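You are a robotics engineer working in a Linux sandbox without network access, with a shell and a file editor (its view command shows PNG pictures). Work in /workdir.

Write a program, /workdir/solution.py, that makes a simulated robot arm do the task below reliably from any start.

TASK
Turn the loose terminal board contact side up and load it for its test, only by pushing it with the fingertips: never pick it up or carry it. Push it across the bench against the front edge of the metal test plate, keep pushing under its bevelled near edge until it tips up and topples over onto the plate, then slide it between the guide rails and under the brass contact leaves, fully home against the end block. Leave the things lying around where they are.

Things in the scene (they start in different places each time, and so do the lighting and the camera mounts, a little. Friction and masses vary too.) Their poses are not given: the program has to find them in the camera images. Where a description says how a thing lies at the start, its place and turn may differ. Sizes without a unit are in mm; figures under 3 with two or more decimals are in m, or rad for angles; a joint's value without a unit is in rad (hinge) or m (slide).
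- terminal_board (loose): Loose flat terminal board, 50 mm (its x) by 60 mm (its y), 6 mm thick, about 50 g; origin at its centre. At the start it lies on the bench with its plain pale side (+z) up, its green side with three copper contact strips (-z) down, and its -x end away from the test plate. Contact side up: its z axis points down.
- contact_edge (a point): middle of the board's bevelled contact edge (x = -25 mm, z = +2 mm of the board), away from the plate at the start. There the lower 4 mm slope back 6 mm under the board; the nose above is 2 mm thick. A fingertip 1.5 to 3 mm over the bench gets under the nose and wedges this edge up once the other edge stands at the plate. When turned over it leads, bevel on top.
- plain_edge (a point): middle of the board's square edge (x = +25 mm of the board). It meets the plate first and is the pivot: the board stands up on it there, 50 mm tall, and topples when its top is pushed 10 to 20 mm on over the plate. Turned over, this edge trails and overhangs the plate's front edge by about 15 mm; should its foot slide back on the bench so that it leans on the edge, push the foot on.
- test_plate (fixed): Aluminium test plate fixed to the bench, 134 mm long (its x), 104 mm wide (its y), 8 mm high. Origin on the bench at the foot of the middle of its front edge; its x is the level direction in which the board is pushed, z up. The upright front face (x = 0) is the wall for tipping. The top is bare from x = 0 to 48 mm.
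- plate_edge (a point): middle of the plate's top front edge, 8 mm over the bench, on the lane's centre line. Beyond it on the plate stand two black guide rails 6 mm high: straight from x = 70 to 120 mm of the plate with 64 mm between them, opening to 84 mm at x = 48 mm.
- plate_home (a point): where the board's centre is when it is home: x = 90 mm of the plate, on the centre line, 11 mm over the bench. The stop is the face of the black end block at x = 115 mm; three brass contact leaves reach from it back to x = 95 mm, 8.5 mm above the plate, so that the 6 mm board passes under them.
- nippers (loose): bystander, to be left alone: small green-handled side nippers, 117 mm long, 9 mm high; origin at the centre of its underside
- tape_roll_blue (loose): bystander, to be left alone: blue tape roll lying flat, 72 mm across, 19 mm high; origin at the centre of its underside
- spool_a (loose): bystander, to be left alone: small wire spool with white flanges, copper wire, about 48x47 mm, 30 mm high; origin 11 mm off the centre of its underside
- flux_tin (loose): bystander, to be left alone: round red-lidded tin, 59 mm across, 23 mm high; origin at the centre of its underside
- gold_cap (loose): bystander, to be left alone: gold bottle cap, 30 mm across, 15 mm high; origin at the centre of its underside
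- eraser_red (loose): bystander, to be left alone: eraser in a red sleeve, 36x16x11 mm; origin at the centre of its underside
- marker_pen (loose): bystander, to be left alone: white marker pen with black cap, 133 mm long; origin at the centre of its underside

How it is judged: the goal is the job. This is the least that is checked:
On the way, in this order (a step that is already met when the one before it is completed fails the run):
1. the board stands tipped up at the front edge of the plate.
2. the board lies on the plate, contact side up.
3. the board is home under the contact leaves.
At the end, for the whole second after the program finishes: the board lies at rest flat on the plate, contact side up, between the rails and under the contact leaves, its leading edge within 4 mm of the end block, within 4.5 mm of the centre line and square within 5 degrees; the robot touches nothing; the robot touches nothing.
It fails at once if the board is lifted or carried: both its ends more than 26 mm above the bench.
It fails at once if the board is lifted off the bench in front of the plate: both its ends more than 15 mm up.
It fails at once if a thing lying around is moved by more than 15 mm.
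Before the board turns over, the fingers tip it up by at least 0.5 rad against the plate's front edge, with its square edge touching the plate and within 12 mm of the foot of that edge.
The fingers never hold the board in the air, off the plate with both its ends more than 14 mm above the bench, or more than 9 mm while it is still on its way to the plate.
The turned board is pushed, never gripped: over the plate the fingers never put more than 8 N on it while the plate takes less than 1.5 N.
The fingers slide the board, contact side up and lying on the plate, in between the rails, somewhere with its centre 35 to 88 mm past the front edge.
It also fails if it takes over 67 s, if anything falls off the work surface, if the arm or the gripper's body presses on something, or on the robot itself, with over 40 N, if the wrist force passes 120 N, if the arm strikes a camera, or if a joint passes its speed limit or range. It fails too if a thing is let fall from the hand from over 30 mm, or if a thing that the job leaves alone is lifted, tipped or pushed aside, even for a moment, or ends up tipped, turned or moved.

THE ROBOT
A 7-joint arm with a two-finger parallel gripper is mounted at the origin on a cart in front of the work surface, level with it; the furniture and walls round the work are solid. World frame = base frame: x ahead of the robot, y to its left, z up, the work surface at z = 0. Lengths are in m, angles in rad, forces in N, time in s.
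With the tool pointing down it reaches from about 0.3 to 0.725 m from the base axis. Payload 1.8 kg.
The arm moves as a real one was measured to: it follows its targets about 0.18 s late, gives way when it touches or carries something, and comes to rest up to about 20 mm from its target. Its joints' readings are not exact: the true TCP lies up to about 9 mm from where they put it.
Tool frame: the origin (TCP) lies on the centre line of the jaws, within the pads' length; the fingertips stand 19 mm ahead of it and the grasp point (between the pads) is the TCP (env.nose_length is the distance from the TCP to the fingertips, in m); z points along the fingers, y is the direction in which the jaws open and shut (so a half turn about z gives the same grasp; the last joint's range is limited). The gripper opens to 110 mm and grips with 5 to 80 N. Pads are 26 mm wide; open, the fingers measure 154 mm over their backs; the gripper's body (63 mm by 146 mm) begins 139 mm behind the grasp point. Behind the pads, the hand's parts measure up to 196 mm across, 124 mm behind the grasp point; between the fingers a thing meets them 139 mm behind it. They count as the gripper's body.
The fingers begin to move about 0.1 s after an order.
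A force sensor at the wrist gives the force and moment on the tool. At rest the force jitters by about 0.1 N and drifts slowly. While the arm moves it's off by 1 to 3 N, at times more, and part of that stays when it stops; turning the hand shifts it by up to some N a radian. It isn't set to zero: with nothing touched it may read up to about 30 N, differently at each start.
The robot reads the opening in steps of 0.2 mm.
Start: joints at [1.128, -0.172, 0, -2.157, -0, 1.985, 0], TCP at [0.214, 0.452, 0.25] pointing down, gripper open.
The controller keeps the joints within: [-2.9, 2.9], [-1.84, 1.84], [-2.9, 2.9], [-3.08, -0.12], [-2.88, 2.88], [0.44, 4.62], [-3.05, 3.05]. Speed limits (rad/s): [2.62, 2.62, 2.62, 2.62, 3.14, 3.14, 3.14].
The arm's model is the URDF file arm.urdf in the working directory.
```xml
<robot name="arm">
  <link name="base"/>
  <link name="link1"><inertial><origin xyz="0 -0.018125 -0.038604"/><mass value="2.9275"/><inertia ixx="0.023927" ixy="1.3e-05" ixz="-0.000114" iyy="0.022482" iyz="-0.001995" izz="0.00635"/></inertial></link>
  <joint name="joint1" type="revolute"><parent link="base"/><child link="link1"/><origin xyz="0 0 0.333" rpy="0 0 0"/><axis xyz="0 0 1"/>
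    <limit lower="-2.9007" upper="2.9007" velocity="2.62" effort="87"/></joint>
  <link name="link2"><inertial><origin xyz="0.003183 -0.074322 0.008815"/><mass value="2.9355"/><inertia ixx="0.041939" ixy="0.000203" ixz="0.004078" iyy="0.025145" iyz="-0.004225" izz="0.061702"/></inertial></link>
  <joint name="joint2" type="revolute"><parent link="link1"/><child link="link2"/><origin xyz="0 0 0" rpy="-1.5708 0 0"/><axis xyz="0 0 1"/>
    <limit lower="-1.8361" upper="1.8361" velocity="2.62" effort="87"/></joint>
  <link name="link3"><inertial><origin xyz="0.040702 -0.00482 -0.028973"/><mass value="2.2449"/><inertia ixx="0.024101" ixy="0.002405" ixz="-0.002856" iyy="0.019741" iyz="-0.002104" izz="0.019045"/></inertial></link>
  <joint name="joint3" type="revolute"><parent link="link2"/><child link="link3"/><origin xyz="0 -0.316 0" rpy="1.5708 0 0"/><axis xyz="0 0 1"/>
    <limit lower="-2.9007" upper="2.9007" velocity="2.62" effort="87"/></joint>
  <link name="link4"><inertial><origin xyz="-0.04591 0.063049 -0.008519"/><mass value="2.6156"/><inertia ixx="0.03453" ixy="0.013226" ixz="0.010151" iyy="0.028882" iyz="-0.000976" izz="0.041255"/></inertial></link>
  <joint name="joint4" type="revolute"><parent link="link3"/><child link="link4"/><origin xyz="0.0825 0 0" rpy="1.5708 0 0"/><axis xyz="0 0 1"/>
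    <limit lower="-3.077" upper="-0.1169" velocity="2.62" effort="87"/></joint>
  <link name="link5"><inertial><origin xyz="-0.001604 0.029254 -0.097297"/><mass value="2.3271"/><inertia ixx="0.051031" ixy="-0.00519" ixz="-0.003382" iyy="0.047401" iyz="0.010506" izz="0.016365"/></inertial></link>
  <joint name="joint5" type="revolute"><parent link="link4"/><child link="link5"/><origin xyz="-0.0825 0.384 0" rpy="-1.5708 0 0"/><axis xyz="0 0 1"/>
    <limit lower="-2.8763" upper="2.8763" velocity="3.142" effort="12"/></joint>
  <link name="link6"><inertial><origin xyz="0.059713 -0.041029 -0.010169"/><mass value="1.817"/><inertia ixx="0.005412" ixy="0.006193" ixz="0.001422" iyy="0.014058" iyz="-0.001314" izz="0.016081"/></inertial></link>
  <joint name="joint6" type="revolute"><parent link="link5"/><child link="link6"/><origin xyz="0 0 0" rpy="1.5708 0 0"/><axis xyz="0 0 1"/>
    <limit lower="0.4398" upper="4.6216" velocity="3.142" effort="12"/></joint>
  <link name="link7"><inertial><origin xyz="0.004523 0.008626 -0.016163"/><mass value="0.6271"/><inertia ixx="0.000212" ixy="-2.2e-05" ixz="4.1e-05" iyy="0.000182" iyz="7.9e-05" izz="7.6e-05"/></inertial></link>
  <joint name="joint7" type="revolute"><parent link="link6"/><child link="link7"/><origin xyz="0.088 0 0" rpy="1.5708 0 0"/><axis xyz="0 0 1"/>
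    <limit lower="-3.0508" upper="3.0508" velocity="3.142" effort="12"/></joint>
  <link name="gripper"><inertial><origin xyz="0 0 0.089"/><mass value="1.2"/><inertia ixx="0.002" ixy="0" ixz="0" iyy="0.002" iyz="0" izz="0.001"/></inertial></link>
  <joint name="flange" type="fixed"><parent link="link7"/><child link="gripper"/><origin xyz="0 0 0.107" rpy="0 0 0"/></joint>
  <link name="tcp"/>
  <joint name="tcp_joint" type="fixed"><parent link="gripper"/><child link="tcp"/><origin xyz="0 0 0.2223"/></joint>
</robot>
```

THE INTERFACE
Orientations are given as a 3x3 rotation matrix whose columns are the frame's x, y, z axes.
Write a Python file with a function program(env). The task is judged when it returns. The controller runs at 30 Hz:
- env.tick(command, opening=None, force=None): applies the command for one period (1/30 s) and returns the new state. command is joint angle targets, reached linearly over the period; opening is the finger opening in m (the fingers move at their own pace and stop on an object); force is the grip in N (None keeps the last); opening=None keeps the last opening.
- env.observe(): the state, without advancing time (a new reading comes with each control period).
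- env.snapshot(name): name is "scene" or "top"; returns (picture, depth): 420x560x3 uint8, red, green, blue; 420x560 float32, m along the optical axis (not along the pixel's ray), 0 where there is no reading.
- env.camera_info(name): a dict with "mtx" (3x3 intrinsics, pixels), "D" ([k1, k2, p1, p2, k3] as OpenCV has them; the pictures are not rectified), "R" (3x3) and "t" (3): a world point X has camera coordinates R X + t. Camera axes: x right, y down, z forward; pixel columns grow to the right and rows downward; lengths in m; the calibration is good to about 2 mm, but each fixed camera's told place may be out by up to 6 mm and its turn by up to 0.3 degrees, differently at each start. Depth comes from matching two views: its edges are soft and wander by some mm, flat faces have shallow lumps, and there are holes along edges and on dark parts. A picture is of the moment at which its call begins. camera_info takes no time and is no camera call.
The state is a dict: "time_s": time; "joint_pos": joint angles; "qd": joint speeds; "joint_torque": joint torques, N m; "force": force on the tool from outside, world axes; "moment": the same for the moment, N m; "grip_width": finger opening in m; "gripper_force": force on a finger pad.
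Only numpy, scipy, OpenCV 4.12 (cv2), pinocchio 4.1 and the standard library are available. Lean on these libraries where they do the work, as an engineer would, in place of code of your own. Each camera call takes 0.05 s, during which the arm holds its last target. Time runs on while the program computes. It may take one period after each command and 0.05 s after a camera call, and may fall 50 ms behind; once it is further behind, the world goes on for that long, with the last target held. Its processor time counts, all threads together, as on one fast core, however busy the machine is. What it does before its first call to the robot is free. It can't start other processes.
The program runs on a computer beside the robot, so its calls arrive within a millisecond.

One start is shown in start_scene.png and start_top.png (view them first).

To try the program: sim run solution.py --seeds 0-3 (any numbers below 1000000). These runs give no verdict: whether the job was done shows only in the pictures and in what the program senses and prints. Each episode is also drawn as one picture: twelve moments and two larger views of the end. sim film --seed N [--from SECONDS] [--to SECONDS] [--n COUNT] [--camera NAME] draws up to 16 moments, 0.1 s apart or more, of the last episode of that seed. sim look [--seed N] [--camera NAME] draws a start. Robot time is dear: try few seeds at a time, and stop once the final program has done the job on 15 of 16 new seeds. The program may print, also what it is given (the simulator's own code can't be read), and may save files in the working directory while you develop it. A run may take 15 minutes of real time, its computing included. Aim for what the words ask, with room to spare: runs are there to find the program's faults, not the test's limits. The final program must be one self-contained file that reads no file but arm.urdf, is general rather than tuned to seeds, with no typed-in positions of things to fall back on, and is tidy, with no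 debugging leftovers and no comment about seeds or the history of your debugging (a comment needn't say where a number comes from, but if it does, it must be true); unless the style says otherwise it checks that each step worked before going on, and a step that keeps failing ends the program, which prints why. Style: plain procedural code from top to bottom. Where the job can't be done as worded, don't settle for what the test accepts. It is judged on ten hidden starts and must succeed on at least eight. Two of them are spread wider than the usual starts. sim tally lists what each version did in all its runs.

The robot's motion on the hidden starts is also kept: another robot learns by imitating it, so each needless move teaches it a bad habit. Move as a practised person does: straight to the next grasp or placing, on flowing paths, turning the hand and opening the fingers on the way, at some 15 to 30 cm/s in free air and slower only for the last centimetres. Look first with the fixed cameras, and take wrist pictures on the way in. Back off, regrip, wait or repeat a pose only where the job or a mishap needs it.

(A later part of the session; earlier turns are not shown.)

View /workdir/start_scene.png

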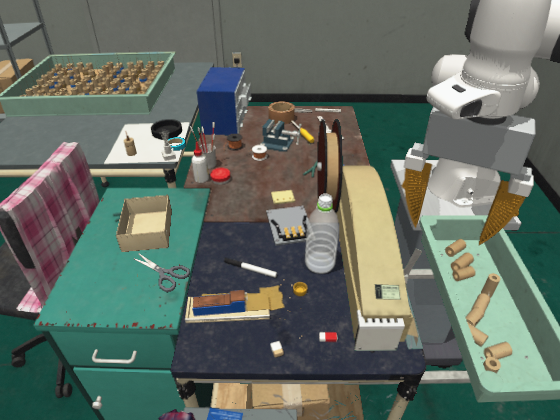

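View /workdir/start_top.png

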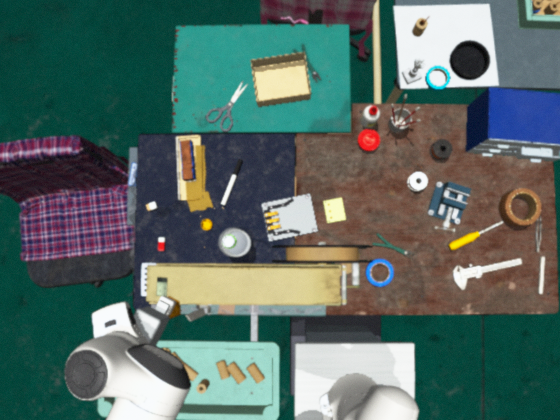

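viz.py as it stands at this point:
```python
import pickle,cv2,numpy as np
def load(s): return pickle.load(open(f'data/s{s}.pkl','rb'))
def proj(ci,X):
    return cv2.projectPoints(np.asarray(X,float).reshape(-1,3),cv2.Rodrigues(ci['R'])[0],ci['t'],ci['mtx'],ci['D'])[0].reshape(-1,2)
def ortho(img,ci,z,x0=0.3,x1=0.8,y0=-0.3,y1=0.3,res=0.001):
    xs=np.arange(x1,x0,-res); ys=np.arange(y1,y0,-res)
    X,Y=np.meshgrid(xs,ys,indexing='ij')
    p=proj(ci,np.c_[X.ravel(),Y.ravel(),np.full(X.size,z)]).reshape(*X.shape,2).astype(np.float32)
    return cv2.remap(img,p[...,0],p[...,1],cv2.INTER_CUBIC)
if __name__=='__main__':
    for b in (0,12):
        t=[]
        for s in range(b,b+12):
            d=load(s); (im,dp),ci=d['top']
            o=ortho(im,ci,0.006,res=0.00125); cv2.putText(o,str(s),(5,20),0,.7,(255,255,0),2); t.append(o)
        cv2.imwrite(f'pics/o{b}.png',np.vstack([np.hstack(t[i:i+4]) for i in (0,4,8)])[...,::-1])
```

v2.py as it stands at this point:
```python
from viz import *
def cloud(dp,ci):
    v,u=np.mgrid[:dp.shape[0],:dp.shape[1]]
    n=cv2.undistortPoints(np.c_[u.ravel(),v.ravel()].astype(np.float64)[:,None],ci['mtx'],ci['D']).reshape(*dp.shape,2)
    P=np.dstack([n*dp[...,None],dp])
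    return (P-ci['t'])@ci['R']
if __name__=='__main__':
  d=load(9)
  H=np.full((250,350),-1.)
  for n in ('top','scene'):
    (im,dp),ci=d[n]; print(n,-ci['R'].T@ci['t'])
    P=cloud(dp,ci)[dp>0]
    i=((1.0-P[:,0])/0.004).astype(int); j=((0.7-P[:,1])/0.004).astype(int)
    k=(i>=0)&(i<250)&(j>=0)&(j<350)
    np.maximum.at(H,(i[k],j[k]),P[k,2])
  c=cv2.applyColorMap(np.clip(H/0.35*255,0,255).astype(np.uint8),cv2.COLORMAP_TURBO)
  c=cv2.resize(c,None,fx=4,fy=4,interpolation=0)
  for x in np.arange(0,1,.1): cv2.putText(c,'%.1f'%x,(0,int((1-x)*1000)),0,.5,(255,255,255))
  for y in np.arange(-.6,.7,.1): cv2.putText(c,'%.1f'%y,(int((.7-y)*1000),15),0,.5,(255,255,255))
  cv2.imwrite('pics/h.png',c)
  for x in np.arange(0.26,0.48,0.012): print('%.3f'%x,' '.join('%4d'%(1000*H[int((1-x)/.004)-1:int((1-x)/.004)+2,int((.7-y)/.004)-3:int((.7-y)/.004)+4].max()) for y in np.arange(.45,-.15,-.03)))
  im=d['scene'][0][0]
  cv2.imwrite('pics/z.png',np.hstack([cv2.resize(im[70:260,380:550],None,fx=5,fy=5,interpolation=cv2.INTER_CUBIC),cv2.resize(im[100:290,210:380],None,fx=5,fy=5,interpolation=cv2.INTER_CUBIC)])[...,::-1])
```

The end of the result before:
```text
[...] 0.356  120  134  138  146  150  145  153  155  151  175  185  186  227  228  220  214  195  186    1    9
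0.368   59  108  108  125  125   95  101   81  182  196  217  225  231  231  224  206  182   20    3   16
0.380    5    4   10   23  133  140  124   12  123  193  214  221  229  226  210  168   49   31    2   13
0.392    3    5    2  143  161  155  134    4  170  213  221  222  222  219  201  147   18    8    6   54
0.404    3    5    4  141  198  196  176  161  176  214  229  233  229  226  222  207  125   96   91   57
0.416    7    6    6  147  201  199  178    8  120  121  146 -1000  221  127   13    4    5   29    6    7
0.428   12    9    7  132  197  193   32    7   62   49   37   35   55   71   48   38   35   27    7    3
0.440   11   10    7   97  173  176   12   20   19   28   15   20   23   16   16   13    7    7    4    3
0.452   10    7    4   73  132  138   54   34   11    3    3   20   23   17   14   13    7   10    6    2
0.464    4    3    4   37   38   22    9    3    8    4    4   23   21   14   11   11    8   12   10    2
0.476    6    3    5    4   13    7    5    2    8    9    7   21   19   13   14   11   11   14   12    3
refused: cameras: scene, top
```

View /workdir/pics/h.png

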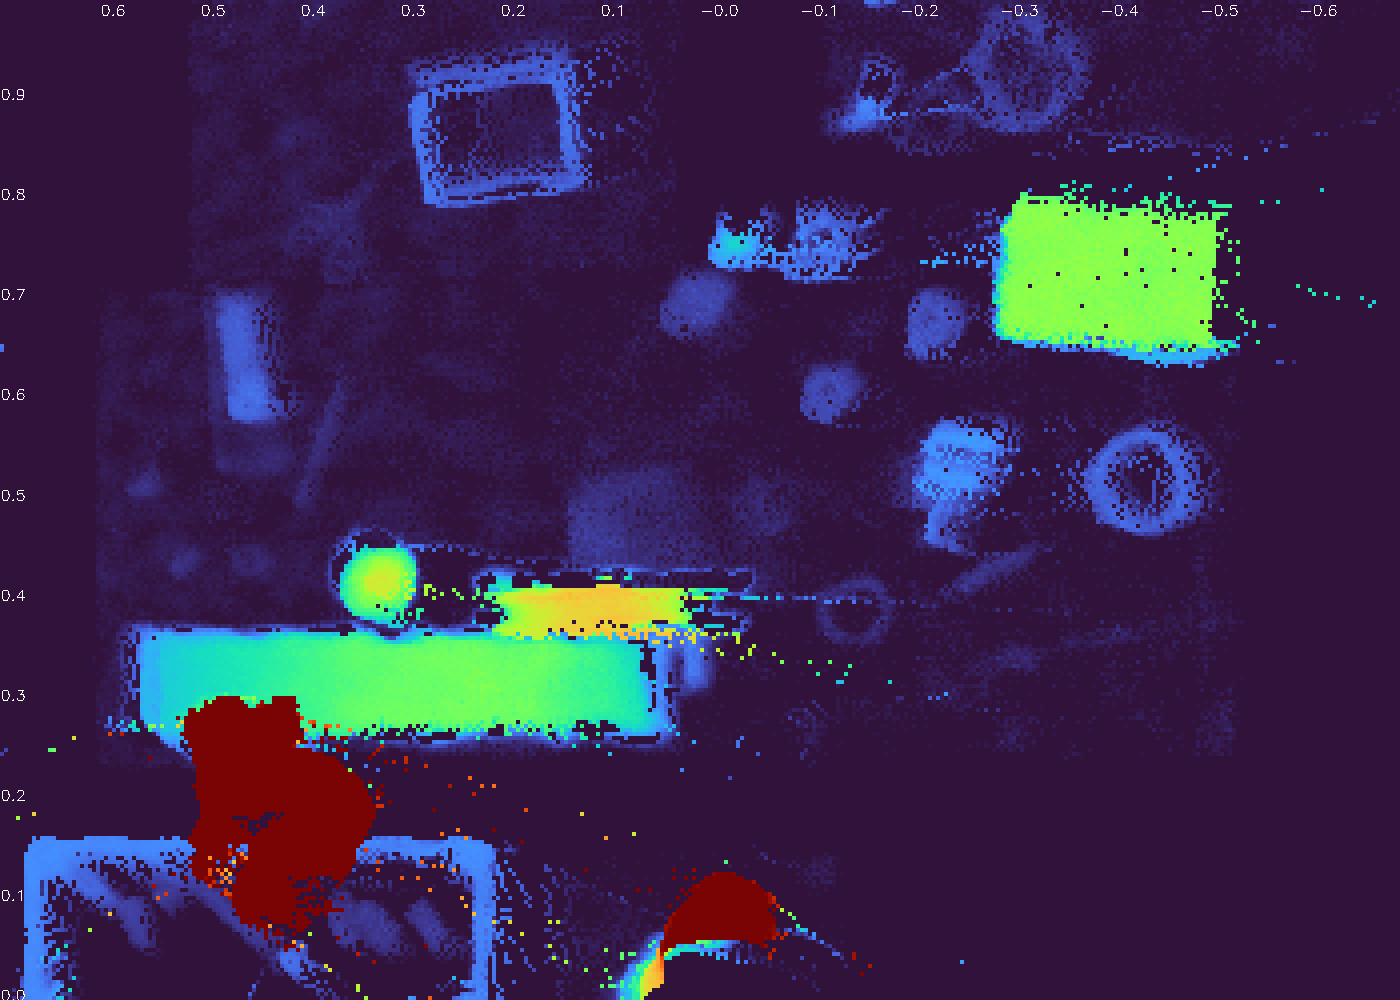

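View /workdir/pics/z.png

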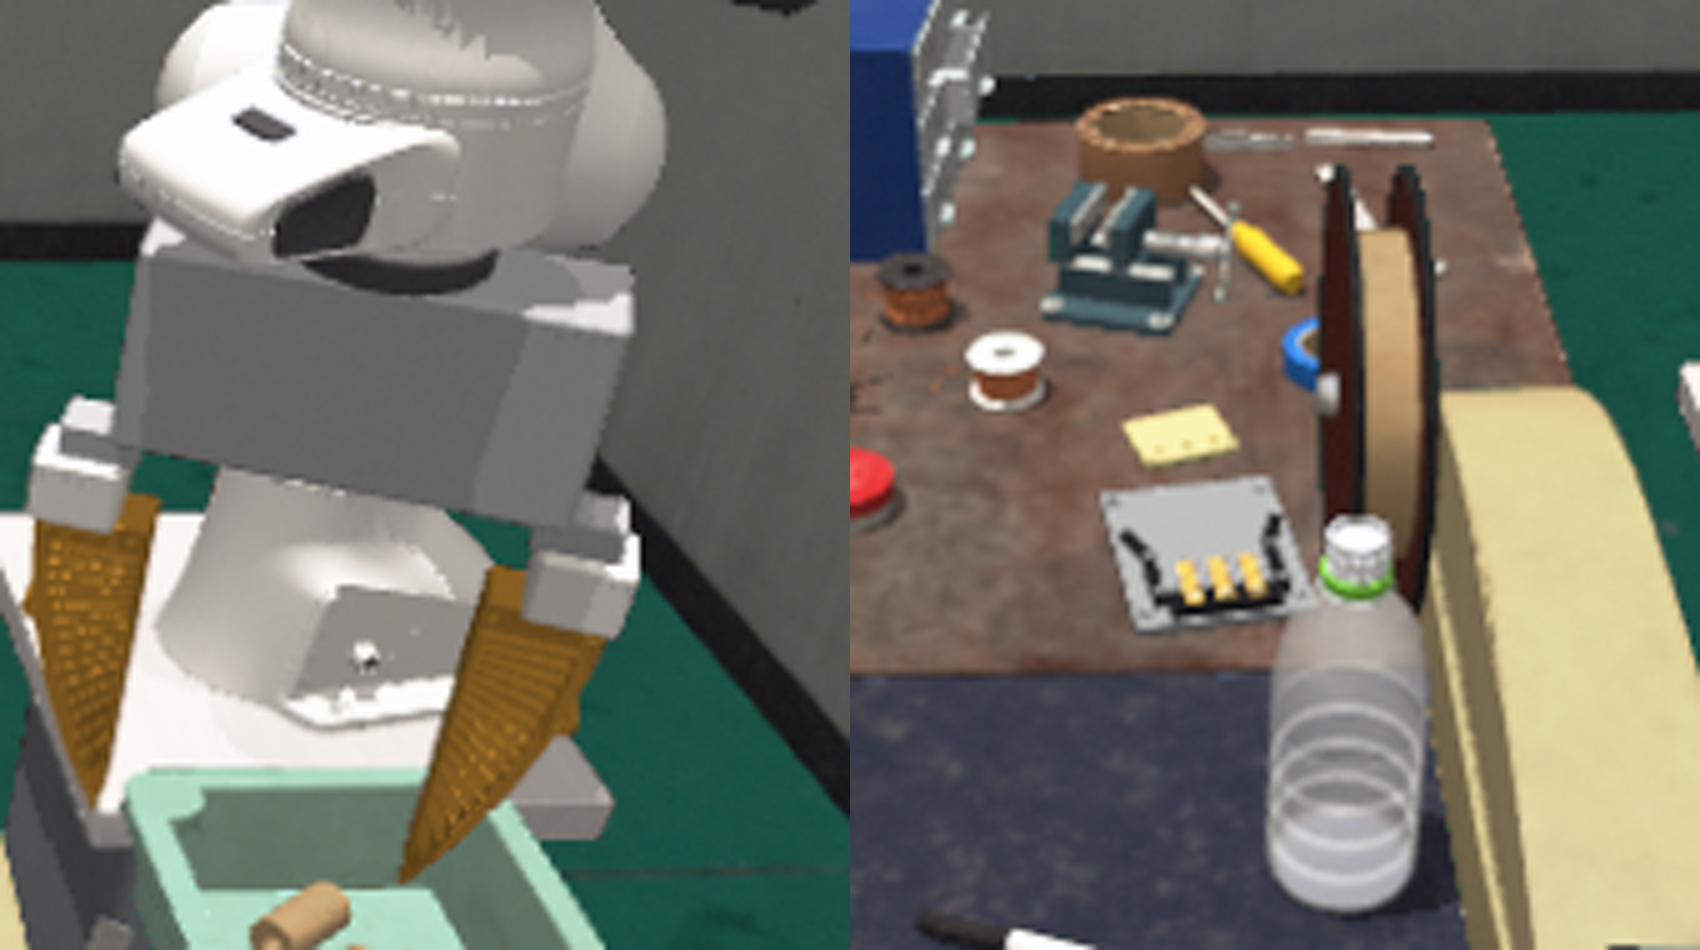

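```bash
cd /workdir; cat > base.py <<'E'
import numpy as np, pinocchio as pin, cv2, pickle
from scipy.spatial.transform import Rotation as Rot
M=pin.buildModelFromUrdf('arm.urdf'); D=M.createData(); F=M.getFrameId('tcp')
NOSE=0.019
def fk(q):
    pin.framesForwardKinematics(M,D,np.asarray(q)); T=D.oMf[F]
    return T.translation+NOSE*T.rotation[:,2],T.rotation.copy()
def jac(q):
    J=pin.computeFrameJacobian(M,D,np.asarray(q),F,pin.LOCAL_WORLD_ALIGNED).copy()
    J[:3]-=pin.skew(NOSE*fk(q)[1][:,2])@J[3:]
    return J
def ik(p,R,q,n=30):
    q=np.array(q)
    for _ in range(n):
        p0,R0=fk(q); e=np.r_[p-p0,pin.log3(R@R0.T)]
        if np.abs(e).max()<1e-6: break
        J=jac(q); d=J.T@np.linalg.solve(J@J.T+1e-5*np.eye(6),e)
        q+=d*min(1,0.3/np.abs(d).max())
    return q
def mj(s): return s**3*(10-15*s+6*s*s)
E
cat > e1.py <<'E'
exec(open('base.py').read())
def program(env):
    s=env.observe(); q=s['joint_pos'].copy(); log=[]; pics=[]
    def tick(q,o=None):
        s=env.tick(q,o); log.append((q.copy(),s)); return s
    def move(p,R,T,o=None,hold=10):
        nonlocal q
        p0,R0=fk(q); w=pin.log3(R@R0.T); n=int(T*30)
        for i in range(1,n+1):
            u=mj(i/n); q=ik(p0+u*(np.array(p)-p0),pin.exp3(u*w)@R0,q); tick(q,o)
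        for i in range(hold): s=tick(q)
        s=env.observe(); print(np.round(1000*(fk(s['joint_pos'])[0]-p),1),np.round(s['joint_pos']-q,4),np.round(s['force'],1))
    def snap(): pics.append((env.snapshot('scene'),env.camera_info('scene'),env.snapshot('top'),env.camera_info('top'),env.observe()))
    def ori(yaw,tilt):
        return Rot.from_euler('x',tilt,degrees=True).as_matrix()@Rot.from_euler('z',yaw,degrees=True).as_matrix()@np.diag([1.,-1,-1])
    print(fk(q))
    move([0.35,0.6,0.42],ori(90,20),1.5,0.03); snap()
    move([0.35,0.6,0.42],ori(0,20),1.5,0.0); snap()
    move([0.55,0.1,0.33],ori(0,20),2.2)
    move([0.55,-0.03,0.05],ori(0,35),1.8,0.02); snap()
    move([0.55,0.05,0.05],ori(0,35),2.5)
    move([0.55,0.05,0.03],ori(0,35),1.5)
    move([0.55,-0.03,0.05],ori(0,35),1.0)
    pickle.dump((log,pics),open('data/e1.pkl','wb'))
E
sim run e1.py --seeds 0
cat > v3.py <<'E'
from viz import *
from base import *
log,pics=pickle.load(open('data/e1.pkl','rb'))
t=[]
for k,(sc,ci,tp,ct,s) in enumerate(pics):
    p,R=fk(s['joint_pos'])
    for im,c in ((sc[0],ci),(tp[0],ct))[:1+(k==2)]:
        u=proj(c,p)[0]; a=cv2.getRectSubPix(im,(110,130),(u[0],u[1]-35)); a=cv2.resize(a,None,fx=5,fy=5,interpolation=cv2.INTER_CUBIC); cv2.circle(a,(275,500),3,(255,0,0)); t.append(a)
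cv2.imwrite('pics/z.png',np.hstack(t)[...,::-1])
E
python v3.py
```

View /workdir/pics/z.png

```text
seed 0: ran (15.93 s)
  peaks (forces smoothed over 0.04 s; joint_speed as a share of its limit): {'wrist_N': 1.7, 'joint_speed': 0.6}
  printed:
    (array([0.21424705, 0.45181918, 0.22965771]), array([[ 4.28466539e-01,  9.03556979e-01, -1.09983469e-03],
           [ 9.03554051e-01, -4.28467951e-01, -2.30027140e-03],
           [-2.54967019e-03, -8.17075897e-06, -9.99996750e-01]]))
    [ 0.9  0.9 -6.6] [ 0.0045 -0.0143  0.0057 -0.0391 -0.0175  0.0374  0.0238] [ 0.2  4.6 -6.4]
    [ 4.  -1.3 -5.7] [-0.0145 -0.0147  0.0205 -0.0369 -0.0188  0.0352 -0.0218] [ 6.6  1.1 -7.6]
    [ 0.9 -1.  -6.5] [ 0.0067 -0.0198  0.0055 -0.0348 -0.0212  0.0401  0.0206] [ 6.7  0.9 -7.5]
    [-3.9 -4.4 -7.3] [ 0.0145 -0.006  -0.0039 -0.0209 -0.013   0.0349  0.0095] [ 6.8  1.  -7.1]
    [-2.  -6.  -7.6] [-0.0094  0.0382 -0.0038  0.0312 -0.0083 -0.03   -0.0259] [ 6.5  0.9 -7.3]
    [-4.5 -0.1  0.5] [ 0.0063  0.0058 -0.0091  0.0087 -0.0165 -0.0197  0.0082] [ 6.8  0.7 -7.1]
    [ 2.2  0.  -3. ] [-0.0023 -0.0154  0.0114 -0.0251  0.0117  0.0368  0.0059] [ 6.8  0.5 -7.1]
seed 0 drawn, picture: /workdir/pics/film_27_0.png
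1 run
```

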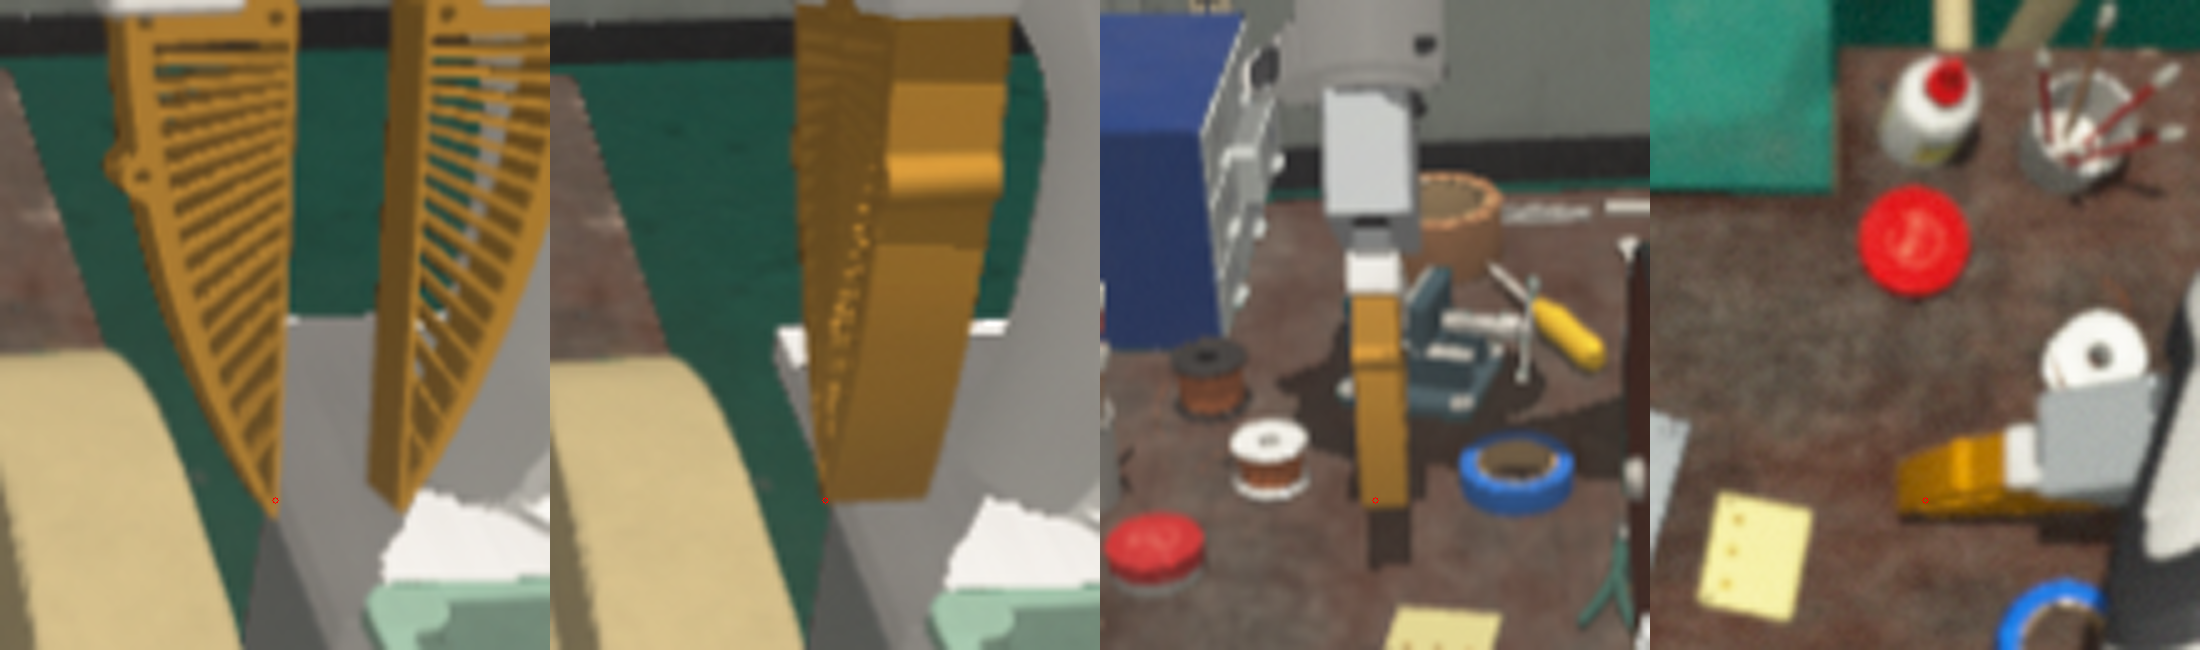

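```bash
cd /workdir; cat > plot.py <<'E'
import numpy as np,cv2
def plot(fn,t,panels,W=1500,H=170):
    out=[]
    cols=[(255,0,0),(0,150,0),(0,0,255),(0,0,0),(200,0,200),(0,170,170),(120,120,0)]
    for name,ys in panels:
        ys=np.atleast_2d(np.array(ys,float)); im=np.full((H,W,3),255,np.uint8)
        lo,hi=np.nanmin(ys),np.nanmax(ys); hi+=1e-9
        X=(60+(t-t[0])/(t[-1]-t[0])*(W-70)); Y=lambda y:(H-10-(y-lo)/(hi-lo)*(H-20))
        st=1 if t[-1]-t[0]>5 else .25
        for k in np.arange(np.ceil(t[0]),t[-1],st):
            x=int(np.interp(k,t,X)); cv2.line(im,(x,0),(x,H),(225,225,225)); cv2.putText(im,'%g'%k,(x,H-2),0,.35,(0,0,0))
        for v in np.linspace(lo,hi,5): cv2.line(im,(60,int(Y(v))),(W,int(Y(v))),(225,225,225)); cv2.putText(im,'%.3g'%v,(0,int(Y(v))+4),0,.4,(0,0,0))
        if lo<0<hi: cv2.line(im,(60,int(Y(0))),(W,int(Y(0))),(150,150,150))
        for y,c in zip(ys,cols): cv2.polylines(im,[np.c_[X,Y(y)].astype(np.int32)],False,c,1,cv2.LINE_AA)
        cv2.putText(im,name,(70,14),0,.5,(0,0,0)); cv2.line(im,(0,H-1),(W,H-1),(0,0,0)); out.append(im)
    cv2.imwrite(fn,np.vstack(out)[...,::-1])
E
cat > a1.py <<'E'
from base import *; from plot import plot
log,pics=pickle.load(open('data/e1.pkl','rb'))
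c=np.array([l[0] for l in log]); g=lambda k:np.array([l[1][k] for l in log])
q,v,tau,t=g('joint_pos'),g('qd'),g('joint_torque'),g('time_s')
G=np.array([pin.computeGeneralizedGravity(M,D,x).copy() for x in q])
plot('pics/p.png',t,[('j%d err*10, v, tau/10'%(j+1),[10*(c-q)[:,j],v[:,j],(tau-G)[:,j]/10]) for j in range(7)]+[('F',g('force').T)])
for j in range(7):
    k=np.abs(v[:,j])>0.02
    a=np.gradient(v,t,axis=0)
    A=np.c_[v[:,j],np.sign(v[:,j]),np.ones(len(t)),a[:,j]]
    x=np.linalg.lstsq(A[k],(c-q)[k,j],rcond=None)[0]; print(j,x.round(4),np.std(A[k]@x-(c-q)[k,j]).round(4))
E
python a1.py
```

View /workdir/pics/p.png

View /workdir/pics/film_27_0.png

```text
0 [0.1818 0.0078 0.0029 0.0127] 0.0048
1 [ 0.2079  0.0291 -0.0119  0.0252] 0.0104
2 [ 0.1304  0.0095 -0.0038  0.0135] 0.0057
3 [0.2361 0.0223 0.0066 0.0244] 0.0168
4 [0.1833 0.0123 0.003  0.0154] 0.0046
5 [ 0.1559  0.0329 -0.0081  0.0137] 0.0073
6 [0.1807 0.0212 0.0045 0.0136] 0.0078
```

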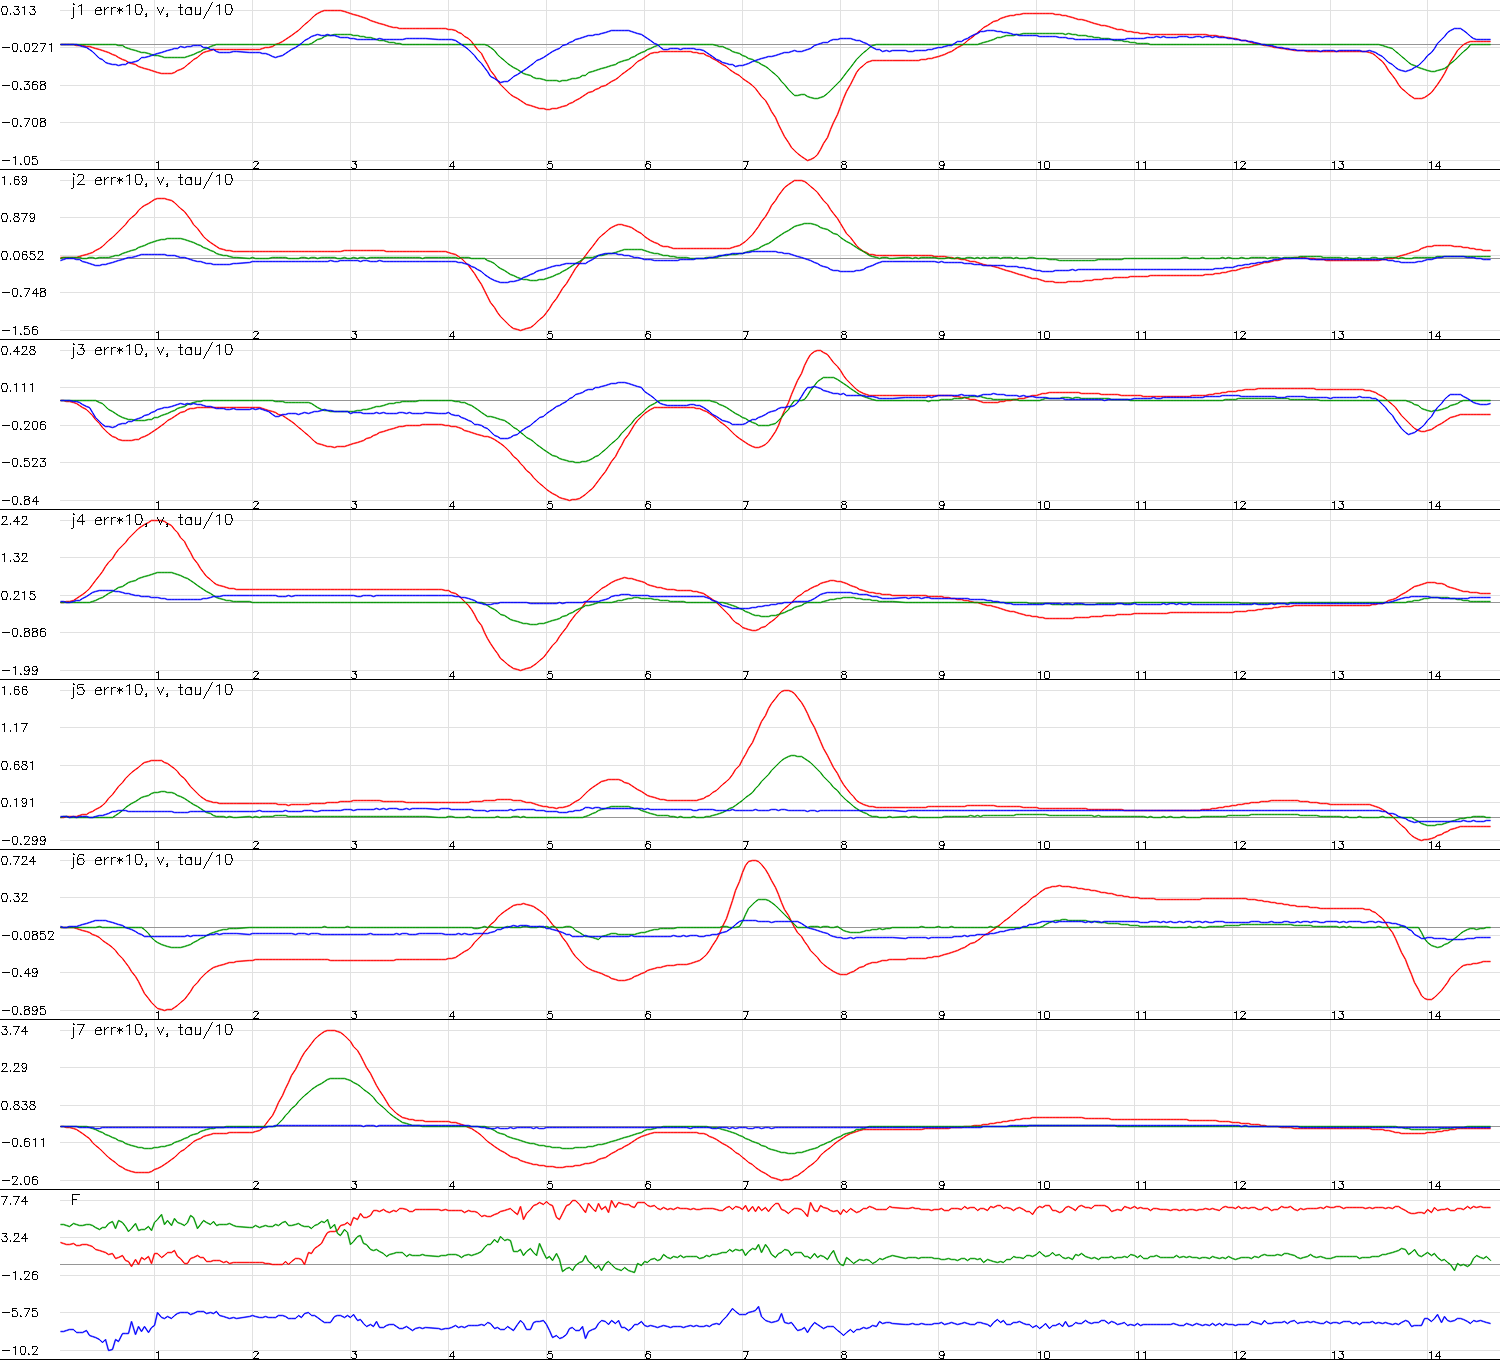

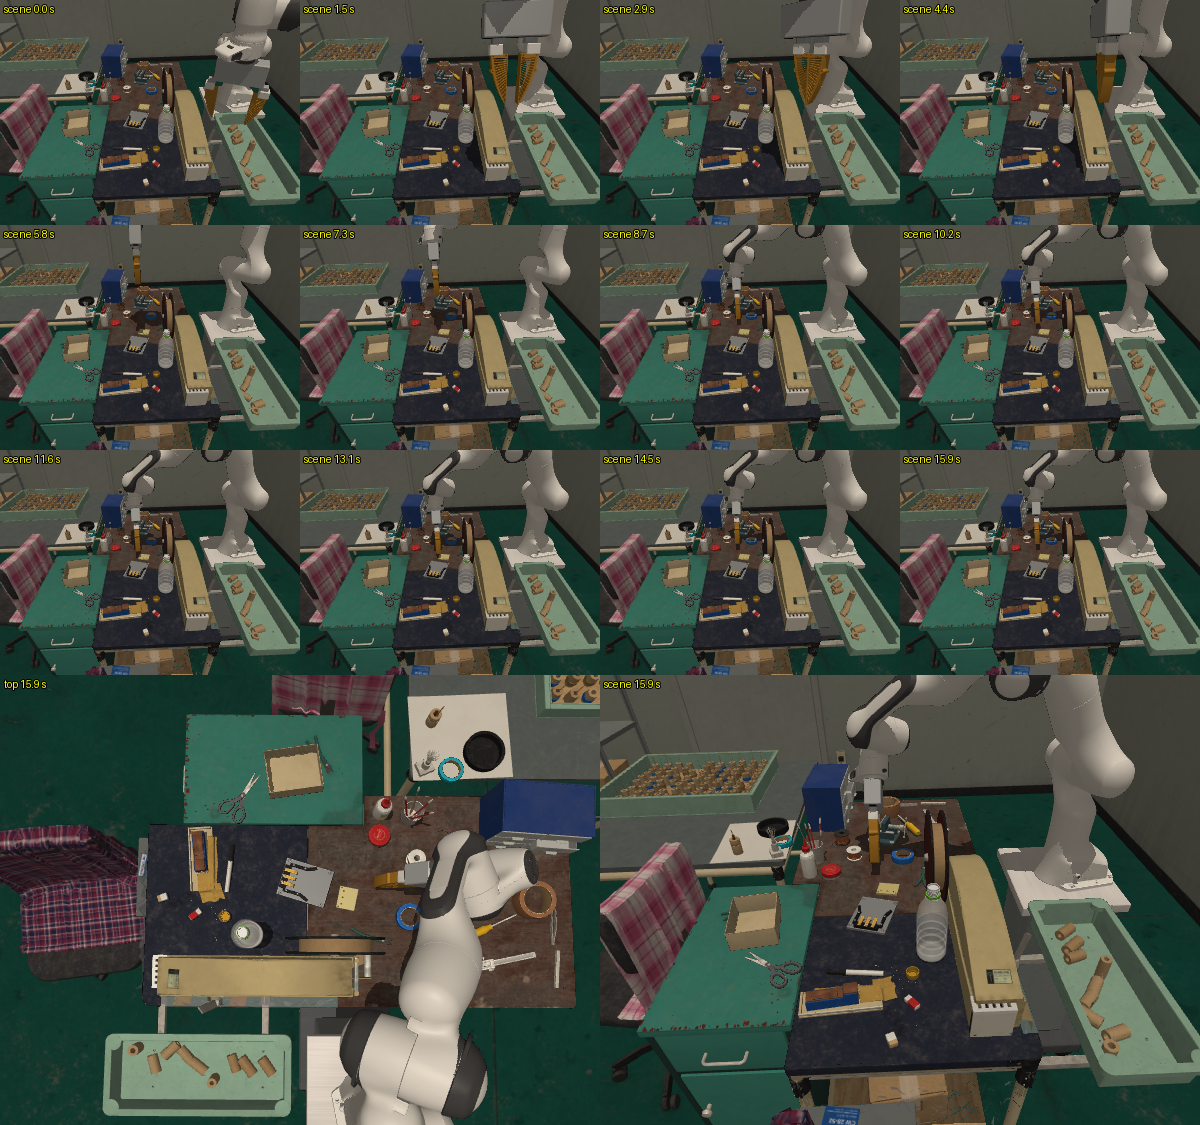

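```bash
cd /workdir; cat > a2.py <<'E'
from base import *; from plot import plot
from scipy.optimize import least_squares
np.set_printoptions(precision=3,suppress=True,linewidth=150)
log,pics=pickle.load(open('data/e1.pkl','rb'))
c=np.array([l[0] for l in log]); g=lambda k:np.array([l[1][k] for l in log])
q,v,tau,t=g('joint_pos'),g('qd'),g('joint_torque'),g('time_s')
G=np.array([pin.computeGeneralizedGravity(M,D,x).copy() for x in q])
for fr in ('gripper','tcp'):
  Js=np.array([pin.computeFrameJacobian(M,D,x,M.getFrameId(fr),pin.LOCAL_WORLD_ALIGNED).copy() for x in q])
  for dl in (0,0.5,1,1.5):
    cc=np.array([np.interp(np.arange(len(t))-dl,np.arange(len(t)),c[:,j]) for j in range(7)]).T
    e=cc-q; A=[]
    for J,ei,vi,qi in zip(Js,e,v,q):
        A.append(np.c_[np.diag(ei),J[:3].T@J[:3]@ei,J[3:].T@J[3:]@ei,-np.diag(vi),-J[:3].T@J[:3]@vi,-J[3:].T@J[3:]@vi,np.eye(7)])
    A=np.vstack(A); y=(tau-G).ravel(); x=np.linalg.lstsq(A,y,rcond=None)[0]; r=(A@x-y).reshape(-1,7)
    print(fr,dl,x[:9],x[9:18],x[18:],r.std(0))
a=np.gradient(v,t,axis=0)
ID=np.array([pin.rnea(M,D,*z).copy() for z in zip(q,v,a)])
for j in range(7):
    k=np.abs(v[:,j])>0.015
    A=np.c_[v[:,j],np.sign(v[:,j]),np.ones(len(t)),a[:,j]]; y=(tau-ID)[:,j]
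    x=np.linalg.lstsq(A[k],y[k],rcond=None)[0]; print(j,x,np.std(A[k]@x-y[k]).round(3))
plot('pics/p.png',t,[('j%d fric, v'%(j+1),[(tau-ID)[:,j],np.clip(20*v[:,j],-1,1)]) for j in range(7)])
E
python a2.py
```

View /workdir/pics/p.png

```text
gripper 0 [ 37.486  28.77   44.545  20.122  27.039  21.235   6.132 219.068   6.574] [ 6.764  6.67   7.435  4.988  4.515  2.213  0.792 34.072  1.428] [-0.001 -0.52  -0.009  0.243  0.302 -0.092 -0.087] [0.204 0.257 0.264 0.429 0.191 0.183 0.191]
gripper 0.5 [ 38.819  29.581  47.098  21.964  30.01   21.934   7.207 251.908   8.24 ] [ 6.585  6.784  7.231  5.362  4.555  2.202  0.912 35.452  1.626] [ 0.003 -0.434  0.011  0.19   0.24  -0.087 -0.091] [0.173 0.21  0.218 0.356 0.153 0.148 0.16 ]
gripper 1 [ 39.704  30.027  49.277  23.625  32.689  22.565   8.266 293.222  10.336] [ 6.287  6.854  6.867  5.666  4.442  2.147  1.    37.035  1.84 ] [ 0.007 -0.33   0.032  0.127  0.175 -0.083 -0.095] [0.135 0.158 0.161 0.268 0.108 0.111 0.119]
gripper 1.5 [ 40.176  30.252  50.498  24.858  34.418  23.134   8.858 335.213  12.364] [ 5.851  6.829  6.242  5.786  4.096  2.011  0.979 37.457  1.969] [ 0.012 -0.228  0.05   0.067  0.121 -0.079 -0.1  ] [0.094 0.108 0.106 0.178 0.067 0.078 0.079]
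tcp 0 [ 45.229  34.402  60.382  21.397  33.212  24.029   8.729 159.871   2.166] [ 8.717  6.93   9.312  5.415  5.718  3.447  1.19  24.957  0.685] [-0.325 -0.498 -0.234  0.181  0.166 -0.024 -0.061] [0.346 0.332 0.309 0.658 0.204 0.172 0.207]
tcp 0.5 [ 46.436  35.888  63.485  24.138  36.539  25.07   10.369 177.096   2.836] [ 8.446  6.962  8.925  6.048  5.685  3.397  1.36  24.705  0.779] [-0.352 -0.43  -0.243  0.128  0.098 -0.013 -0.062] [0.358 0.333 0.312 0.614 0.177 0.182 0.182]
tcp 1 [ 47.011  37.243  66.052  27.008  39.374  26.017  12.213 195.119   3.64 ] [ 8.043  6.937  8.368  6.651  5.454  3.262  1.515 23.985  0.871] [-0.38  -0.361 -0.255  0.075  0.034 -0.001 -0.063] [0.385 0.347 0.337 0.565 0.155 0.207 0.151]
tcp 1.5 [ 46.997  38.342  67.585  29.557  41.053  26.75   13.692 209.544   4.361] [ 7.477  6.772  7.559  7.03   4.955  3.     1.552 22.271  0.919] [-0.402 -0.305 -0.266  0.032 -0.014  0.008 -0.065] [0.418 0.373 0.375 0.523 0.145 0.235 0.122]
0 [-0.692  0.791 -0.047  0.143] 0.118
1 [ 0.053  1.214 -1.457  0.35 ] 0.176
2 [-1.029  0.719 -0.335  0.198] 0.147
3 [-0.11   0.984  0.687  0.041] 0.221
4 [-0.017  0.723  0.15   0.078] 0.085
5 [ 0.158  0.761 -0.185  0.075] 0.127
6 [-0.041  0.46  -0.01   0.032] 0.027
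```

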